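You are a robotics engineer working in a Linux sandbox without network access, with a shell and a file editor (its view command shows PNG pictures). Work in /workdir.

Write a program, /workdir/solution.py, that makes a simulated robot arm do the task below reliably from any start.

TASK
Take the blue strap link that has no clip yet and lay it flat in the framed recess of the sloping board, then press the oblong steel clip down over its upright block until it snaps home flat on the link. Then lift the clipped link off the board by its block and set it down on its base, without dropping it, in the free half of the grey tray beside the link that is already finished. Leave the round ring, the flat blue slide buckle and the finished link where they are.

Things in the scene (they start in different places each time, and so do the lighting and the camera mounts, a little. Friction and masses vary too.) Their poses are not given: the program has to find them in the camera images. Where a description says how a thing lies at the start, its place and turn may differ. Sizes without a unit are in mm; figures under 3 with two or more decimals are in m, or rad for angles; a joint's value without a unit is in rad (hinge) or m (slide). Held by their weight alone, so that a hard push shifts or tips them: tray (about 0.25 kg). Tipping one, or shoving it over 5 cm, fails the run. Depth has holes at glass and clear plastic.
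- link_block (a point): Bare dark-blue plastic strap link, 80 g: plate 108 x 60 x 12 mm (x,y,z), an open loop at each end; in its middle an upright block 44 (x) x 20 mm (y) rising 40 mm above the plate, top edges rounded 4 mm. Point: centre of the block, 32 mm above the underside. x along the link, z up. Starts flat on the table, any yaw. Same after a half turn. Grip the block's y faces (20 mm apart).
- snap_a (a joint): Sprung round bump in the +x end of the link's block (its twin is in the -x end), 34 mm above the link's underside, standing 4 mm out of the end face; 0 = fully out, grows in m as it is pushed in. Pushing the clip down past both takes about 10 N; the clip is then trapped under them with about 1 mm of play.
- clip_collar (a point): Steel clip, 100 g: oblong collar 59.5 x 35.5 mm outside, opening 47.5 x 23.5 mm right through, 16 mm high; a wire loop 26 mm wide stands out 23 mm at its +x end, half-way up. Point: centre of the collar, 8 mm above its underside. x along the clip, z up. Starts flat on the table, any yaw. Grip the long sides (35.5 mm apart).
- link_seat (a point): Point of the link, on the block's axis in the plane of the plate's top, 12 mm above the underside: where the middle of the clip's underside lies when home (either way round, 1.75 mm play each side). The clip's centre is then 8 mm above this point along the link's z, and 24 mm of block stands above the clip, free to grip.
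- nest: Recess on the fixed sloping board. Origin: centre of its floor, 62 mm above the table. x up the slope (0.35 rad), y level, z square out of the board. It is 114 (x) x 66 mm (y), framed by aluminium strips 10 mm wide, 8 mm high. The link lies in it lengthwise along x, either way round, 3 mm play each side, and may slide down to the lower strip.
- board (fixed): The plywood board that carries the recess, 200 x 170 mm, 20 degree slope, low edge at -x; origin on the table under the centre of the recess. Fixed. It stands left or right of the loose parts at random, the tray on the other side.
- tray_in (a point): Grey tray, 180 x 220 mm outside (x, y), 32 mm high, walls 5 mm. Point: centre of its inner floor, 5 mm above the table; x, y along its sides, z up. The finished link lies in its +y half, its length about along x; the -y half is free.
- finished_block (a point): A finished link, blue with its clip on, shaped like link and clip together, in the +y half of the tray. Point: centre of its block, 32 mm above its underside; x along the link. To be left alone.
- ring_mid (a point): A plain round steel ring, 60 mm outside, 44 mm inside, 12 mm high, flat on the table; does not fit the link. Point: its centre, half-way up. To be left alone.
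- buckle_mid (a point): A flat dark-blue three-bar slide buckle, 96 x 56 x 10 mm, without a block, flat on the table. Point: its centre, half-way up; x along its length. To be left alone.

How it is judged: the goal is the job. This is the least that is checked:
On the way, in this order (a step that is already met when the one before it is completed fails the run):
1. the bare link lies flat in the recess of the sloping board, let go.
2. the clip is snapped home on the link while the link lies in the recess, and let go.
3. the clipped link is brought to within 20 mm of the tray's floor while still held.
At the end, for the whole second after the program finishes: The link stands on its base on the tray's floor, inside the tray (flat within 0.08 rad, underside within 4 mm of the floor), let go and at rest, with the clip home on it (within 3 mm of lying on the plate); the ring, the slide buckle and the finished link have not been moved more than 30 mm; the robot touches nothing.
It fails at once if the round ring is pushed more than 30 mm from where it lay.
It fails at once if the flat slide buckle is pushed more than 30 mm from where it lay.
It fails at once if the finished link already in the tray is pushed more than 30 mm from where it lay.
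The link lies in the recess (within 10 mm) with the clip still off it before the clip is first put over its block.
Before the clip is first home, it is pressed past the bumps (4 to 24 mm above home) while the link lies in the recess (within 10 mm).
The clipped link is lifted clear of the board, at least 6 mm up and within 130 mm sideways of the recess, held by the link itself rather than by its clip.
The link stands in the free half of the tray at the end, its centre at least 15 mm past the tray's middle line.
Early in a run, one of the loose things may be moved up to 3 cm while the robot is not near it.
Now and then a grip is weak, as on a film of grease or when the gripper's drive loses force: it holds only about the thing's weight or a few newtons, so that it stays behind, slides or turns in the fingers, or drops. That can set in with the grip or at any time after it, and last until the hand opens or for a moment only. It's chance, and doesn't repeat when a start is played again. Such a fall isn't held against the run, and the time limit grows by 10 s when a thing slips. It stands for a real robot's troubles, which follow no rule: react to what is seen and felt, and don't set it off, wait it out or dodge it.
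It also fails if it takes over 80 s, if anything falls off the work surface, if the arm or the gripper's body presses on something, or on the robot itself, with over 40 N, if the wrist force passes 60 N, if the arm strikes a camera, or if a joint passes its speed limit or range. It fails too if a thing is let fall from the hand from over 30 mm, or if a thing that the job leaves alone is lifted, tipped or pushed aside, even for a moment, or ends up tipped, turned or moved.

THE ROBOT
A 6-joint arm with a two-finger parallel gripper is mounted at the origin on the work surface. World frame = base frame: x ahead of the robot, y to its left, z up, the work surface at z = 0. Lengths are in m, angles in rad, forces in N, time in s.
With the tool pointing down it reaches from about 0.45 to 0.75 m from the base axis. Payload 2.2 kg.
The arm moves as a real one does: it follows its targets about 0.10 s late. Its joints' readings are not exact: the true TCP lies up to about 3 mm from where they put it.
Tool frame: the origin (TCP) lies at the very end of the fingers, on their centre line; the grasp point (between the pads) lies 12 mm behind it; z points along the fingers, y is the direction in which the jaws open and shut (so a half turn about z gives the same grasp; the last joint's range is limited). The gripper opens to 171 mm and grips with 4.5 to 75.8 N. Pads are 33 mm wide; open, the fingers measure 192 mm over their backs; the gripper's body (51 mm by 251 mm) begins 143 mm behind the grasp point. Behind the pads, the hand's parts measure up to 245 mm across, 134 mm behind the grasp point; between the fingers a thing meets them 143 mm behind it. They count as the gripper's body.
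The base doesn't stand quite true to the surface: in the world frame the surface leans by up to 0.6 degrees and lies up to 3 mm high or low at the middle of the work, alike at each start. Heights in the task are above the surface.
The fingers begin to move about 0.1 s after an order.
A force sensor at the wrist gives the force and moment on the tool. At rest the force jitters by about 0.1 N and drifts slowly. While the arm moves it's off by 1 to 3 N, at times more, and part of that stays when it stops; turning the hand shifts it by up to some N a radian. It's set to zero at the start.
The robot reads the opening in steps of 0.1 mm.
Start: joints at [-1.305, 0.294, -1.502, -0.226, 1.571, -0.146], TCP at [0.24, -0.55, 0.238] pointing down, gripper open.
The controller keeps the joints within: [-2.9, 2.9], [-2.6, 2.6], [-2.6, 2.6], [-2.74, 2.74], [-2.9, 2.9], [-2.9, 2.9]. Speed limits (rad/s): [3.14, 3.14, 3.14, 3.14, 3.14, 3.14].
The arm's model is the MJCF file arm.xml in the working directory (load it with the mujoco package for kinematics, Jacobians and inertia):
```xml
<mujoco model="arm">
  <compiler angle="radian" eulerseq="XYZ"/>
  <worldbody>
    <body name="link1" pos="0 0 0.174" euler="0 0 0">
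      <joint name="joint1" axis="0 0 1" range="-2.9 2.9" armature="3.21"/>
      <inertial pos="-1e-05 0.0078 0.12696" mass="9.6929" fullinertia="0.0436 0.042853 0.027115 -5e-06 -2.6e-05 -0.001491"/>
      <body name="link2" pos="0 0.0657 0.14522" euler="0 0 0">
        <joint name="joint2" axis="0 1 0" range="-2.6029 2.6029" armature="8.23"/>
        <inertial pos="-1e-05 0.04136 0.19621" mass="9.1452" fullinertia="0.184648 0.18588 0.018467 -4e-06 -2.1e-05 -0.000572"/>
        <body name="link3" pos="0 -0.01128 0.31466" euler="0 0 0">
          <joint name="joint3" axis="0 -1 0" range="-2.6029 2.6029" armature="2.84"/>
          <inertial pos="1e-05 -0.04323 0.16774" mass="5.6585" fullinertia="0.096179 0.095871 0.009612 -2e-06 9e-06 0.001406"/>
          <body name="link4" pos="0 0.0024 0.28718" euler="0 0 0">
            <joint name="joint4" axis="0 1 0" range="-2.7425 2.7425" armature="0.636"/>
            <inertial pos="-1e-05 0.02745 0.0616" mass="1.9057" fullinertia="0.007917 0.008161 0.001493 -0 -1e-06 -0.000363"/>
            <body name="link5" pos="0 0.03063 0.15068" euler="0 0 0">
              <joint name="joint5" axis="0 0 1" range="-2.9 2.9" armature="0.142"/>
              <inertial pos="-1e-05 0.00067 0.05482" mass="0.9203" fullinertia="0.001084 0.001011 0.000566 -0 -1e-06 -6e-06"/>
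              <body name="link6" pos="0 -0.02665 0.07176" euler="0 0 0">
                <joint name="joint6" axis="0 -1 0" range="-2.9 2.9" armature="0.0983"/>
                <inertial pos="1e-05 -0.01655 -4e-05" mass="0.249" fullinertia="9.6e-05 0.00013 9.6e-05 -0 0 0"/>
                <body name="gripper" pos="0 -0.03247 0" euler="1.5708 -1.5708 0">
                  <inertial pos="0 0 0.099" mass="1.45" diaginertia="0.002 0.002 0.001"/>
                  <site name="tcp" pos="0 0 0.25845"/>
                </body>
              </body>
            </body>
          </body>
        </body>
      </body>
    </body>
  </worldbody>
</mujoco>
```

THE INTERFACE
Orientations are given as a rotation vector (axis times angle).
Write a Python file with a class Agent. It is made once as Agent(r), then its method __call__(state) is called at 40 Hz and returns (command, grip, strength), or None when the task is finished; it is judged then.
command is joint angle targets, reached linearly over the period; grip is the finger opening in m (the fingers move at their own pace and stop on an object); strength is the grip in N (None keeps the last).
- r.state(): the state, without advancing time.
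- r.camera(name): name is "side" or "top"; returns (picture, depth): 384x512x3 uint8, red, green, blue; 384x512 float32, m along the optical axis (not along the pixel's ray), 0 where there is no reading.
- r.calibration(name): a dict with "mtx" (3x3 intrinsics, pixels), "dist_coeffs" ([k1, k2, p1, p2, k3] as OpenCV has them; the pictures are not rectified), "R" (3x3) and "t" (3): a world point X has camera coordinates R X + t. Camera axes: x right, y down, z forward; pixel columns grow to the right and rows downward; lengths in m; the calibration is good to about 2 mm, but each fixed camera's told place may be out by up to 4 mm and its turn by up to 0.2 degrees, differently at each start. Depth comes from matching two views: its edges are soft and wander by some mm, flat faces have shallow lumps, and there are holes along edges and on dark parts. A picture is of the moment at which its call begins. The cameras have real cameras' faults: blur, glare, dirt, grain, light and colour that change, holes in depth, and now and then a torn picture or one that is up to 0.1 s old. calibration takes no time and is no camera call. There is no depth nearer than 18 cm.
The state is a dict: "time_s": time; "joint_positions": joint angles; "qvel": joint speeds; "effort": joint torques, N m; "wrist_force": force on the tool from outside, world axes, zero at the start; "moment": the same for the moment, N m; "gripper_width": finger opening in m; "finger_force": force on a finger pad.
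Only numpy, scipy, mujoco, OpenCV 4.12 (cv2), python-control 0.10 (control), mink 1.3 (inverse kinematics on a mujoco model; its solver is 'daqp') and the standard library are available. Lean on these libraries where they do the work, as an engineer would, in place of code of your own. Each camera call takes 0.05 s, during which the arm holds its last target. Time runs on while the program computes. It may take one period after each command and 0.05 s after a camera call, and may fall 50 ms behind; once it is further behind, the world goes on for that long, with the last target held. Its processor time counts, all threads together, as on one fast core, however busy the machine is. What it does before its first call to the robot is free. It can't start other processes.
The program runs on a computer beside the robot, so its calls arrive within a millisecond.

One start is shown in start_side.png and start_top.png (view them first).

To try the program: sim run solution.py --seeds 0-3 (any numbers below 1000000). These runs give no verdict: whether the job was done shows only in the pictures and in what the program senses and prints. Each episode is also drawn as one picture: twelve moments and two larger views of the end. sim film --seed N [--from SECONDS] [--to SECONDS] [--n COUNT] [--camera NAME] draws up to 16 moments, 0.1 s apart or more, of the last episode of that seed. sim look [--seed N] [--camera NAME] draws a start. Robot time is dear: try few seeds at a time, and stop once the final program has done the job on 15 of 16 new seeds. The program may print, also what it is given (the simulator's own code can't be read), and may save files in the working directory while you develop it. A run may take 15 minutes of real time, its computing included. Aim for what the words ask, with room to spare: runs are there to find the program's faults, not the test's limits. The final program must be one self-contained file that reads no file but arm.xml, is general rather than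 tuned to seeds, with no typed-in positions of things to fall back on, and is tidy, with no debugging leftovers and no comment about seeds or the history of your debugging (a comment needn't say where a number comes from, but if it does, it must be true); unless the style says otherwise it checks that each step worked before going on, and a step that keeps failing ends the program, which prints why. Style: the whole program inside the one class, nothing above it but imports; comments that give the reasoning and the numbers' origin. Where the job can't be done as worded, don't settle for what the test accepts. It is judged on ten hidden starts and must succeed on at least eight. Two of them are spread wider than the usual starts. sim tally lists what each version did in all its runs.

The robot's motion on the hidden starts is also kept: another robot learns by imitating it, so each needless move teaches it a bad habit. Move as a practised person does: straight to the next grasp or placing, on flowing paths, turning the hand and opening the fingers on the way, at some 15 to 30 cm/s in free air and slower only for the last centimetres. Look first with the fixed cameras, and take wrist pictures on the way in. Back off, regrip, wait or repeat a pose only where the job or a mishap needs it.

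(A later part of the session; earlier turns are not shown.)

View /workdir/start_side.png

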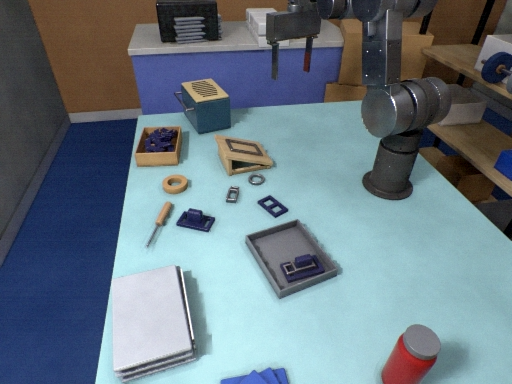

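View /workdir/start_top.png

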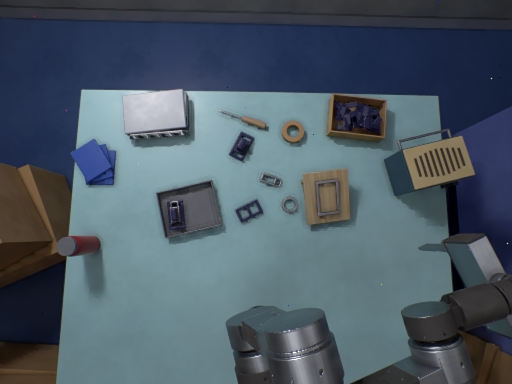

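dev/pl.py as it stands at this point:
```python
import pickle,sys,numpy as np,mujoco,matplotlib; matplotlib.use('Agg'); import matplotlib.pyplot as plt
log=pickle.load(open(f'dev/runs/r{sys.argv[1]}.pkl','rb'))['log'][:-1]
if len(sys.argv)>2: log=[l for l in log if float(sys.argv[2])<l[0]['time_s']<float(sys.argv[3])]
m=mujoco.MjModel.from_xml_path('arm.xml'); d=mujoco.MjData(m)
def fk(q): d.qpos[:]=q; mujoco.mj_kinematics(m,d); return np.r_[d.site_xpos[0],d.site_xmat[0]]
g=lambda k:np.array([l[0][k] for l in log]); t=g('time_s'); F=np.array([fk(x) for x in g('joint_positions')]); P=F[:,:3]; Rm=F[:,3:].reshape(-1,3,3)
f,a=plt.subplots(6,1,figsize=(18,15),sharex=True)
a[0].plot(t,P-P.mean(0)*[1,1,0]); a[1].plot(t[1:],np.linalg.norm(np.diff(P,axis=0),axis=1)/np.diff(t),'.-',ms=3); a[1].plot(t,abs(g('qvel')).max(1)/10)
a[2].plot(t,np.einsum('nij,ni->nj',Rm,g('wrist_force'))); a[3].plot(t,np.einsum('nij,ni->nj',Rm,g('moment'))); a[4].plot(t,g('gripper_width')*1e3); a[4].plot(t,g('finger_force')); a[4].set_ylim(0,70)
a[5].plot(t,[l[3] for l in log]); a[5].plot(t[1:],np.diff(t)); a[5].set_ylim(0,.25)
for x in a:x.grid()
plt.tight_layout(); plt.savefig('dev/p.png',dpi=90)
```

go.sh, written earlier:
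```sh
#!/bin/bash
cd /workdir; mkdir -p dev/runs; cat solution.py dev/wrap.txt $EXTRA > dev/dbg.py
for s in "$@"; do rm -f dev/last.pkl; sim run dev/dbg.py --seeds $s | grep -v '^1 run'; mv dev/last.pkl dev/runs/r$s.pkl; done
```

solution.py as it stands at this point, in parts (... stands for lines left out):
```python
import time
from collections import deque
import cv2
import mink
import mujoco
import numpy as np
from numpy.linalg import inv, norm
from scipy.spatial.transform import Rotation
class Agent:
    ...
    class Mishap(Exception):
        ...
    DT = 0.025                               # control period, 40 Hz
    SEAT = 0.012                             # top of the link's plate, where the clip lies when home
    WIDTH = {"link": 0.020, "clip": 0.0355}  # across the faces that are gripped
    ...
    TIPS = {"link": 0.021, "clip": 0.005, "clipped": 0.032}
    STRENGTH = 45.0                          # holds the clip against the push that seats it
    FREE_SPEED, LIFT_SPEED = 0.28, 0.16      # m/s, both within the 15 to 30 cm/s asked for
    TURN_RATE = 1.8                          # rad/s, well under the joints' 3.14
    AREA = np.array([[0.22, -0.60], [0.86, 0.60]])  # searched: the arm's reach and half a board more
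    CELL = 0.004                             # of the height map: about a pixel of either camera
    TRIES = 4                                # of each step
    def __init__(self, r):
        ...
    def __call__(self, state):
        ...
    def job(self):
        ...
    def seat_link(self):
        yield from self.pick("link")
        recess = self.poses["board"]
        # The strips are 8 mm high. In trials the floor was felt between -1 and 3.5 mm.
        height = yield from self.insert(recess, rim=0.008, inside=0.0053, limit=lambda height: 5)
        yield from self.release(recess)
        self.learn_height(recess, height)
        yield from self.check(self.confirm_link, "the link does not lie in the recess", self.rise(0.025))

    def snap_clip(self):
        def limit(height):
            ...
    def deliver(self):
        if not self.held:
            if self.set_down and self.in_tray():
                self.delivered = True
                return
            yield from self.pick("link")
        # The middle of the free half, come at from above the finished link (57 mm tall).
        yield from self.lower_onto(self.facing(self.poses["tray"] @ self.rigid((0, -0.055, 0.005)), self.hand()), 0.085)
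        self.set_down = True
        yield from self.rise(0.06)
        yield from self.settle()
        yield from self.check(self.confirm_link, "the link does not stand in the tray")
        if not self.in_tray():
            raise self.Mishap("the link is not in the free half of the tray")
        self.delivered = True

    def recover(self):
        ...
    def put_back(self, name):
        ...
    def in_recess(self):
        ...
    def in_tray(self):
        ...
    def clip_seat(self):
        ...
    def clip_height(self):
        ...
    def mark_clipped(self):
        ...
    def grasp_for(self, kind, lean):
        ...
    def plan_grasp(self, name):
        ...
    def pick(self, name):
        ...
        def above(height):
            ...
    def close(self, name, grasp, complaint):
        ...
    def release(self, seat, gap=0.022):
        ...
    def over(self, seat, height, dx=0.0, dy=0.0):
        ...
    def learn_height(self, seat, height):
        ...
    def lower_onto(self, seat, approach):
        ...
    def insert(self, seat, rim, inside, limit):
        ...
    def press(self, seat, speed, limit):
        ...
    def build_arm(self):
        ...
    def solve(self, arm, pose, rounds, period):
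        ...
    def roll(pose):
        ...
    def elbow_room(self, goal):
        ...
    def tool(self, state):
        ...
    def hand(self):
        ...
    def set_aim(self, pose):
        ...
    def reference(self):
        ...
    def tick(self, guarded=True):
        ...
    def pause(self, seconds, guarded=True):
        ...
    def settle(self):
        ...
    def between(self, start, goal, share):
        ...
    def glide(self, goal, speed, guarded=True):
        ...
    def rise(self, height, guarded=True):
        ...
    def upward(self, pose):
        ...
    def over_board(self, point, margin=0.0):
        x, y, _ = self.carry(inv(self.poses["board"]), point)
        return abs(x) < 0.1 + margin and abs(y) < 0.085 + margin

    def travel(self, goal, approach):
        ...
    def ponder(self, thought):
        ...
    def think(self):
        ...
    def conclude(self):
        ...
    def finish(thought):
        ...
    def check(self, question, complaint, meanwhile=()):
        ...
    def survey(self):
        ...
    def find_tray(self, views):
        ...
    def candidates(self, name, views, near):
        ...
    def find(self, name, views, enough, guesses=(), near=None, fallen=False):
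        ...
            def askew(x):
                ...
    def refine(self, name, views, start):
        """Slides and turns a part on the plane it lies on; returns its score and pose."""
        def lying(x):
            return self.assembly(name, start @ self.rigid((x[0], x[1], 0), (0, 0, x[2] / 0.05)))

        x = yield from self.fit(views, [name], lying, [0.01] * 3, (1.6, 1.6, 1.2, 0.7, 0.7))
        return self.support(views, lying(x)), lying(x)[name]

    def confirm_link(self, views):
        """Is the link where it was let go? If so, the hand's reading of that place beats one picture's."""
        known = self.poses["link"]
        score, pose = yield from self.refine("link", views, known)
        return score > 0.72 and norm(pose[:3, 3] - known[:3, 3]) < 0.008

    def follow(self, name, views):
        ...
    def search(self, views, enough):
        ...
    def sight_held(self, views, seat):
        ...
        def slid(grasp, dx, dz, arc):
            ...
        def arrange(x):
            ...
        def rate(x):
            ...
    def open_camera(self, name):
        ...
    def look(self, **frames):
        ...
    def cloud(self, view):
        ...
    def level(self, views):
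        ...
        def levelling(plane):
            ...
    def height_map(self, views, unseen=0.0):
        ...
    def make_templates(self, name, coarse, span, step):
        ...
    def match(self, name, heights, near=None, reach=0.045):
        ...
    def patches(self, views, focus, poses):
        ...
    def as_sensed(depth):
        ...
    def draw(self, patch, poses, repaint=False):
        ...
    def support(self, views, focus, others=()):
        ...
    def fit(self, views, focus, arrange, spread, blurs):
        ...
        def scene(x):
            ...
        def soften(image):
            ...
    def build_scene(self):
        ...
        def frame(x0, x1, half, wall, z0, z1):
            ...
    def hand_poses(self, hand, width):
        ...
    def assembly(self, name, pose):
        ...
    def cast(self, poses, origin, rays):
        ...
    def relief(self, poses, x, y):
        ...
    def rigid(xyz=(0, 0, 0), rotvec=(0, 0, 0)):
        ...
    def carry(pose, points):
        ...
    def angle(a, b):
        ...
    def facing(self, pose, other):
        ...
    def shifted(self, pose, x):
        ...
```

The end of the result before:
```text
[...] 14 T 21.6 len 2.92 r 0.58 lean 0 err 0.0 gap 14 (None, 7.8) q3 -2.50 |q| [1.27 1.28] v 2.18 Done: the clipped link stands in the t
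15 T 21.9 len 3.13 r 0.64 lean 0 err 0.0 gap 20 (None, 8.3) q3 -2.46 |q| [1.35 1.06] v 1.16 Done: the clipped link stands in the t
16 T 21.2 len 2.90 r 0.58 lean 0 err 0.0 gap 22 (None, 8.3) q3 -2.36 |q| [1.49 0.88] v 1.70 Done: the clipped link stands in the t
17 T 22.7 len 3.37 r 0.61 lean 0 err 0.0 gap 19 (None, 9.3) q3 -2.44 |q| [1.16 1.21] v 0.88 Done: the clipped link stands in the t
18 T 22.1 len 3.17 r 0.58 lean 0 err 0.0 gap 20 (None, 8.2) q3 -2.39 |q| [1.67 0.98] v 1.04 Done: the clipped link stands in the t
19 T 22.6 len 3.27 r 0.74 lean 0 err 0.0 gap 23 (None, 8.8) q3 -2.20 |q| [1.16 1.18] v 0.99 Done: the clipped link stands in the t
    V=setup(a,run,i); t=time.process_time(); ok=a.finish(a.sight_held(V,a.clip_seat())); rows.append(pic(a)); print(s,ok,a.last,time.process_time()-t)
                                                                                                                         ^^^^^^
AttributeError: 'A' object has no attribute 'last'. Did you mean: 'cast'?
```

```bash
cd /workdir; python - <<'E'
s=open('solution.py').read()
s=s.replace('''        x, y, _ = self.carry(inv(self.poses["board"]), point)
        return abs(x) < 0.1 + margin and abs(y) < 0.085 + margin''','''        x, y, z = self.carry(inv(self.poses["board"]), point)
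        return abs(x) < 0.1 + margin and abs(y) < 0.085 + margin and z > -0.012 - margin''')
open('solution.py','w').write(s)
E
export OMP_NUM_THREADS=1 OPENBLAS_NUM_THREADS=1; python dev/mock.py 2 12 | tail -1;  dev/go.sh 20; python dev/pl.py 20
```

View /workdir/dev/p.png

```text
11 T 21.2 len 2.88 r 0.50 lean 0 err 0.0 gap -101 ('clip', 10.2) q3 -2.36 |q| [1.39 1.9 ] v 1.04 Done: the clipped link stands in the tray.
seed 20: ran (24.54 s, 0.19 s of it while the program computed)
  peaks (forces smoothed over 0.04 s; joint_speed as a share of its limit): {'wrist_N': 20.18, 'joint_speed': 0.39}
  printed:
      2.84 refine link 0.958 [ 0.557 -0.149  0.   ] moved 0.7
      7.07 held link True 0.936 base [3.2 0.3 4.9] slid [-1.1  0.   4.7] pitch -0.012
      8.07 pressed link [ 0.1 -0.4  1. ]
      8.37 refine link 0.89 [ 0.463 -0.338  0.062] moved 1.4
      10.49 refine clip 0.891 [0.621 0.049 0.   ] moved 0.5
      14.82 held clip True 0.74 base [ 0.1 -0.3  0.8] slid [1. 0. 0.] pitch 0.008
      17.24 pressed clip [ 1.9 -1.9  0.7]
      22.14 pressed link [ 1.1 -0.2  1.5]
      23.22 refine link 0.954 [0.458 0.17  0.005] moved 4.6
    Done: the clipped link stands in the tray.
    board [ 0.464 -0.339  0.062] lean 0
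seed 20 drawn, picture: /workdir/pics/film_30_20.png
```

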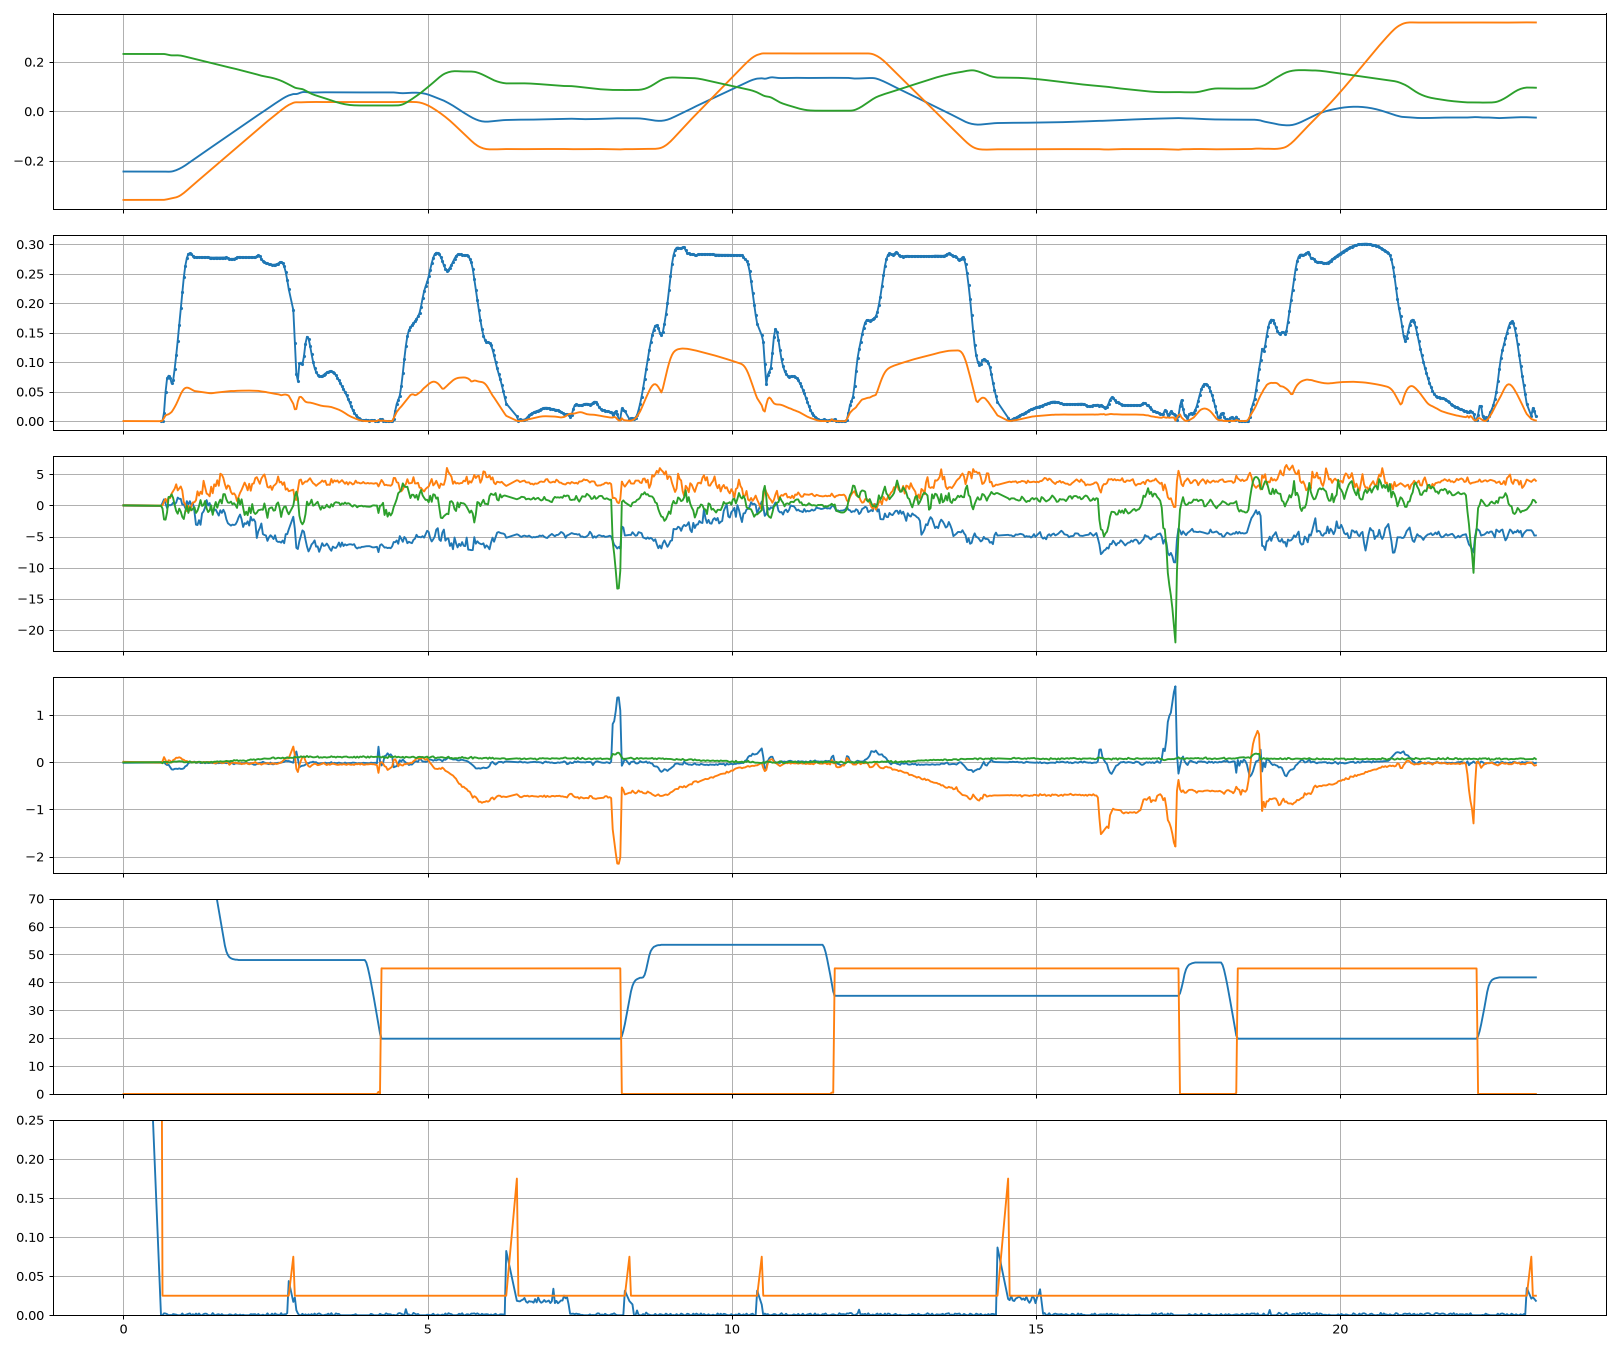

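```bash
cd /workdir; python - <<'E'
s=open('solution.py').read()
s=s.replace('''        yield from self.check(self.confirm_link, "the link does not lie in the recess", self.rise(0.025))''','''        yield from self.check(lambda views: self.confirm_link(views, 0.008),   # it may slide 6 mm down the slope
                              "the link does not lie in the recess", self.rise(0.025))''')
s=s.replace('''        yield from self.check(self.confirm_link, "the link does not stand in the tray")''','''        # The hand was sighted at the board; this far from it, hand and camera can differ by several mm.
        yield from self.check(lambda views: self.confirm_link(views, 0.012), "the link does not stand in the tray")''')
s=s.replace("def confirm_link(self, views):","def confirm_link(self, views, within):").replace("known[:3, 3]) < 0.008","known[:3, 3]) < within")
open('solution.py','w').write(s)
E
cat > dev/iA.txt <<'E'

_B2=Agent
class Agent(_B2):
    done=set(); left=0
    def trigger(s,kind):
        return norm((s.hand()-s.picked_at)[:2,3])>(.07 if kind!='clipped' else .3)
    def inject(s,o):
        kind='clipped' if s.clip_on_link is not None else s.held
        if s.held and kind not in s.done and s.trigger(kind):
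            s.done.add(kind); s.left=5; s.w=s.gripped+.012; s.note('INJECT drop',kind,s.hand()[:3,3])
        if s.left: s.left-=1; return o[0],s.w,o[2]
        return o
E
cat dev/iA.txt > dev/iB.txt; cat >> dev/iB.txt <<'E'
    def trigger(s,kind):
        return norm((inv(s.poses['board'])@s.hand())[:2,3])<.02 if kind!='clipped' else norm((inv(s.poses['tray'])@s.hand())[:2,3]-(0,-.055))<.02
E
EXTRA=dev/iA.txt dev/go.sh 20;  EXTRA=dev/iB.txt dev/go.sh 21
```

```text
seed 20: ran (11.07 s, 1.24 s of it while the program computed)
  peaks (forces smoothed over 0.04 s; joint_speed as a share of its limit): {'wrist_N': 3.43, 'joint_speed': 0.24}
  printed:
      2.96 refine link 0.955 [ 0.557 -0.15   0.   ] moved 1.5
      5.41 INJECT drop link [ 0.521 -0.21   0.151]
    5.6 s, seat_link: the link slipped out of the fingers
      6.41 refine link 0.126 [ 0.557 -0.151  0.   ] moved 2.1
      6.41 refine link 0.138 [ 0.459 -0.335  0.06 ] moved 7.1
      6.41 refine link 0.351 [ 0.433 -0.184  0.   ] moved 1.0
      6.41 refine link 0.342 [ 0.433 -0.183  0.   ] moved 1.8
      6.41 refine link 0.277 [ 0.434 -0.186  0.   ] moved 2.6
      6.41 refine link 0.328 [ 0.429 -0.185  0.   ] moved 1.6
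      6.41 refine link 0.177 [ 0.432 -0.182  0.   ] moved 1.9
      6.41 search False 0.48 link [ 0.558 -0.149  0.   ] 1.0 clip [0.621 0.048 0.   ] 1.0 None False
      9.02 refine link 0.142 [ 0.56  -0.154  0.   ] moved 5.3
      9.02 refine link 0.086 [ 0.464 -0.339  0.062] moved 0.5
      9.02 refine link 0.339 [ 0.433 -0.185  0.   ] moved 3.3
      9.02 refine link 0.345 [ 0.433 -0.185  0.   ] moved 3.5
      9.02 refine link 0.258 [ 0.433 -0.187  0.   ] moved 0.9
      9.02 refine link 0.291 [ 0.431 -0.187  0.   ] moved 1.7
      9.02 refine link 0.174 [ 0.433 -0.182  0.   ] moved 2.0
      9.02 search False 0.485 link [ 0.558 -0.149  0.   ] 1.0 clip [0.621 0.048 0.   ] 1.0 None False
    Giving up: the link or the clip is not to be seen lying the right way up
    board [ 0.464 -0.339  0.062] lean 0
seed 20 drawn, picture: /workdir/pics/film_31_20.png
seed 21: stopped at 32.80 s: the program stopped with an error, or used up its computing time (32.8 s, 2.67 s of it while the program computed)
  peaks (forces smoothed over 0.04 s; joint_speed as a share of its limit): {'wrist_N': 10.12, 'joint_speed': 0.25}
  printed:
    Traceback (most recent call last):
      File "/workdir/dev/dbg.py", line 1083, in __call__
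        pickle.dump(dict(log=s.log,looks=s.looks,cameras=s.cameras,cal={n:s.r.calibration(n) for n in('top','side')},extra=s.notes,end=s.snapshot()),open('/workdir/dev/last.pkl','wb'))
        ~~~~~~~~~~~^^^^^^^^^^^^^^^^^^^^^^^^^^^^^^^^^^^^^^^^^^^^^^^^^^^^^^^^^^^^^^^^^^^^^^^^^^^^^^^^^^^^^^^^^^^^^^^^^^^^^^^^^^^^^^^^^^^^^^^^^^^^^^^^^^^^^^^^^^^^^^^^^^^^^^^^^^^^^^^^^^^^^
    OSError: [Errno 27] File too large
      3.19 refine link 0.925 [ 0.481 -0.01   0.   ] moved 0.5
      6.92 INJECT drop link [0.466 0.428 0.145]
    7.1 s, seat_link: the link slipped out of the fingers
      8.09 refine link 0.193 [ 0.482 -0.02   0.   ] moved 10.0
      8.09 refine link 0.193 [0.494 0.438 0.062] moved 1.6
      8.09 refine link 0.976 [0.317 0.497 0.   ] moved 1.5
      8.09 refine clip 0.745 [0.691 0.034 0.   ] moved 16.2
      8.09 refine clip 0.911 [0.696 0.033 0.   ] moved 0.9
      8.09 search True 0.911 link [0.317 0.497 0.   ] 1.0 clip [0.696 0.033 0.   ] 1.0 None False
      9.78 refine link 0.983 [0.317 0.497 0.   ] moved 0.2
      13.56 held link True 0.96 base [-0.4  3.3  2.4] slid [0.5 0.  2.5] pitch -0.006
      15.61 pressed link [  0.3   0.2 -10.6]
      15.91 refine link 0.956 [0.494 0.437 0.062] moved 1.6
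      18.33 refine clip 0.924 [0.696 0.033 0.   ] moved 0.3
      21.88 INJECT drop clip [0.469 0.433 0.167]
    22.1 s, snap_clip: the clip slipped out of the fingers
      22.88 refine link 0.978 [0.492 0.437 0.061] moved 3.5
      22.88 refine clip 0.225 [0.696 0.032 0.   ] moved 1.2
      22.88 refine clip 0.468 [ 0.592 -0.115  0.   ] moved 1.1
      22.88 refine clip 0.556 [ 0.592 -0.116  0.   ] moved 4.3
      22.88 refine clip 0.648 [ 0.595 -0.113  0.   ] moved 3.2
      22.88 refine clip 0.605 [ 0.594 -0.115  0.   ] moved 5.3
      22.88 refine clip 0.715 [ 0.47  -0.108  0.   ] moved 4.5
      22.88 search False 0.549 link [0.492 0.437 0.061] 0.939 clip [0.696 0.033 0.   ] 1.0 None False
      25.76 refine link 0.984 [0.492 0.437 0.061] moved 0.3
      25.76 refine clip 0.259 [0.695 0.033 0.   ] moved 0.8
      25.76 refine clip 0.604 [ 0.595 -0.113  0.   ] moved 3.2
      25.76 refine clip 0.618 [ 0.595 -0.112  0.   ] moved 7.9
      25.76 refine clip 0.688 [ 0.633 -0.097  0.   ] moved 7.3
      25.76 refine clip 0.702 [ 0.597 -0.117  0.   ] moved 7.2
      25.76 refine clip 0.73 [ 0.593 -0.113  0.   ] moved 6.8
      25.76 search True 0.639 link [0.492 0.437 0.061] 0.939 clip [ 0.593 -0.113  0.   ] 1.0 None False
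      28.06 refine clip 0.628 [ 0.592 -0.111  0.   ] moved 2.5
      28.11 refine clip 0.657 [ 0.592 -0.109  0.   ] moved 1.7
      28.26 refine clip 0.633 [ 0.591 -0.115  0.   ] moved 4.7
      28.28 refine clip 0.696 [ 0.593 -0.116  0.   ] moved 4.1
      28.33 refine clip 0.577 [ 0.592 -0.113  0.   ] moved 7.0
      28.38 refine clip 0.616 [ 0.594 -0.117  0.   ] moved 7.4
      28.43 refine clip 0.475 [ 0.595 -0.112  0.   ] moved 4.1
      28.53 refine clip 0.478 [ 0.593 -0.113  0.   ] moved 0.7
      28.53 refine clip 0.493 [ 0.593 -0.113  0.   ] moved 0.1
      28.53 refine clip 0.38 [ 0.63  -0.096  0.   ] moved 4.3
      28.53 refine clip 0.243 [ 0.602 -0.122  0.   ] moved 6.2
      28.53 refine clip 0.524 [ 0.633 -0.097  0.   ] moved 7.2
      28.53 refine clip 0.133 [ 0.606 -0.122  0.   ] moved 2.6
      28.53 refine clip 0.526 [ 0.594 -0.115  0.   ] moved 5.6
    28.5 s, snap_clip: the clip is no longer where it was seen
      29.46 refine link 0.982 [0.492 0.436 0.061] moved 0.2
      29.46 refine clip 0.7 [ 0.593 -0.11   0.   ] moved 3.7
      29.46 refine clip 0.748 [ 0.472 -0.108  0.   ] moved 3.7
      29.46 refine clip 0.605 [ 0.63  -0.099  0.   ] moved 5.8
      29.46 refine clip 0.728 [ 0.476 -0.109  0.   ] moved 3.0
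      29.46 refine clip 0.68 [ 0.593 -0.113  0.   ] moved 7.3
      29.46 refine clip 0.725 [ 0.473 -0.109  0.   ] moved 2.9
      29.46 search False 0.733 link [0.492 0.436 0.061] 0.939 clip [ 0.593 -0.113  0.   ] 1.0 None False
      31.90 refine link 0.977 [0.492 0.436 0.061] moved 0.2
      31.90 refine clip 0.666 [ 0.595 -0.114  0.   ] moved 2.1
      31.90 refine clip 0.589 [ 0.596 -0.115  0.   ] moved 4.6
      31.90 refine clip 0.562 [ 0.596 -0.113  0.   ] moved 2.9
      31.90 refine clip 0.693 [ 0.471 -0.107  0.   ] moved 1.4
      31.90 refine clip 0.607 [ 0.595 -0.116  0.   ] moved 4.4
      31.90 refine clip 0.661 [ 0.475 -0.108  0.   ] moved 3.9
      31.90 search False 0.589 link [0.492 0.436 0.061] 0.939 clip [ 0.593 -0.113  0.   ] 1.0 None False
    Giving up: the link or the clip is not to be seen lying the right way up
    board [0.495 0.438 0.062] lean 0
seed 21 drawn, picture: /workdir/pics/film_32_21.png
```

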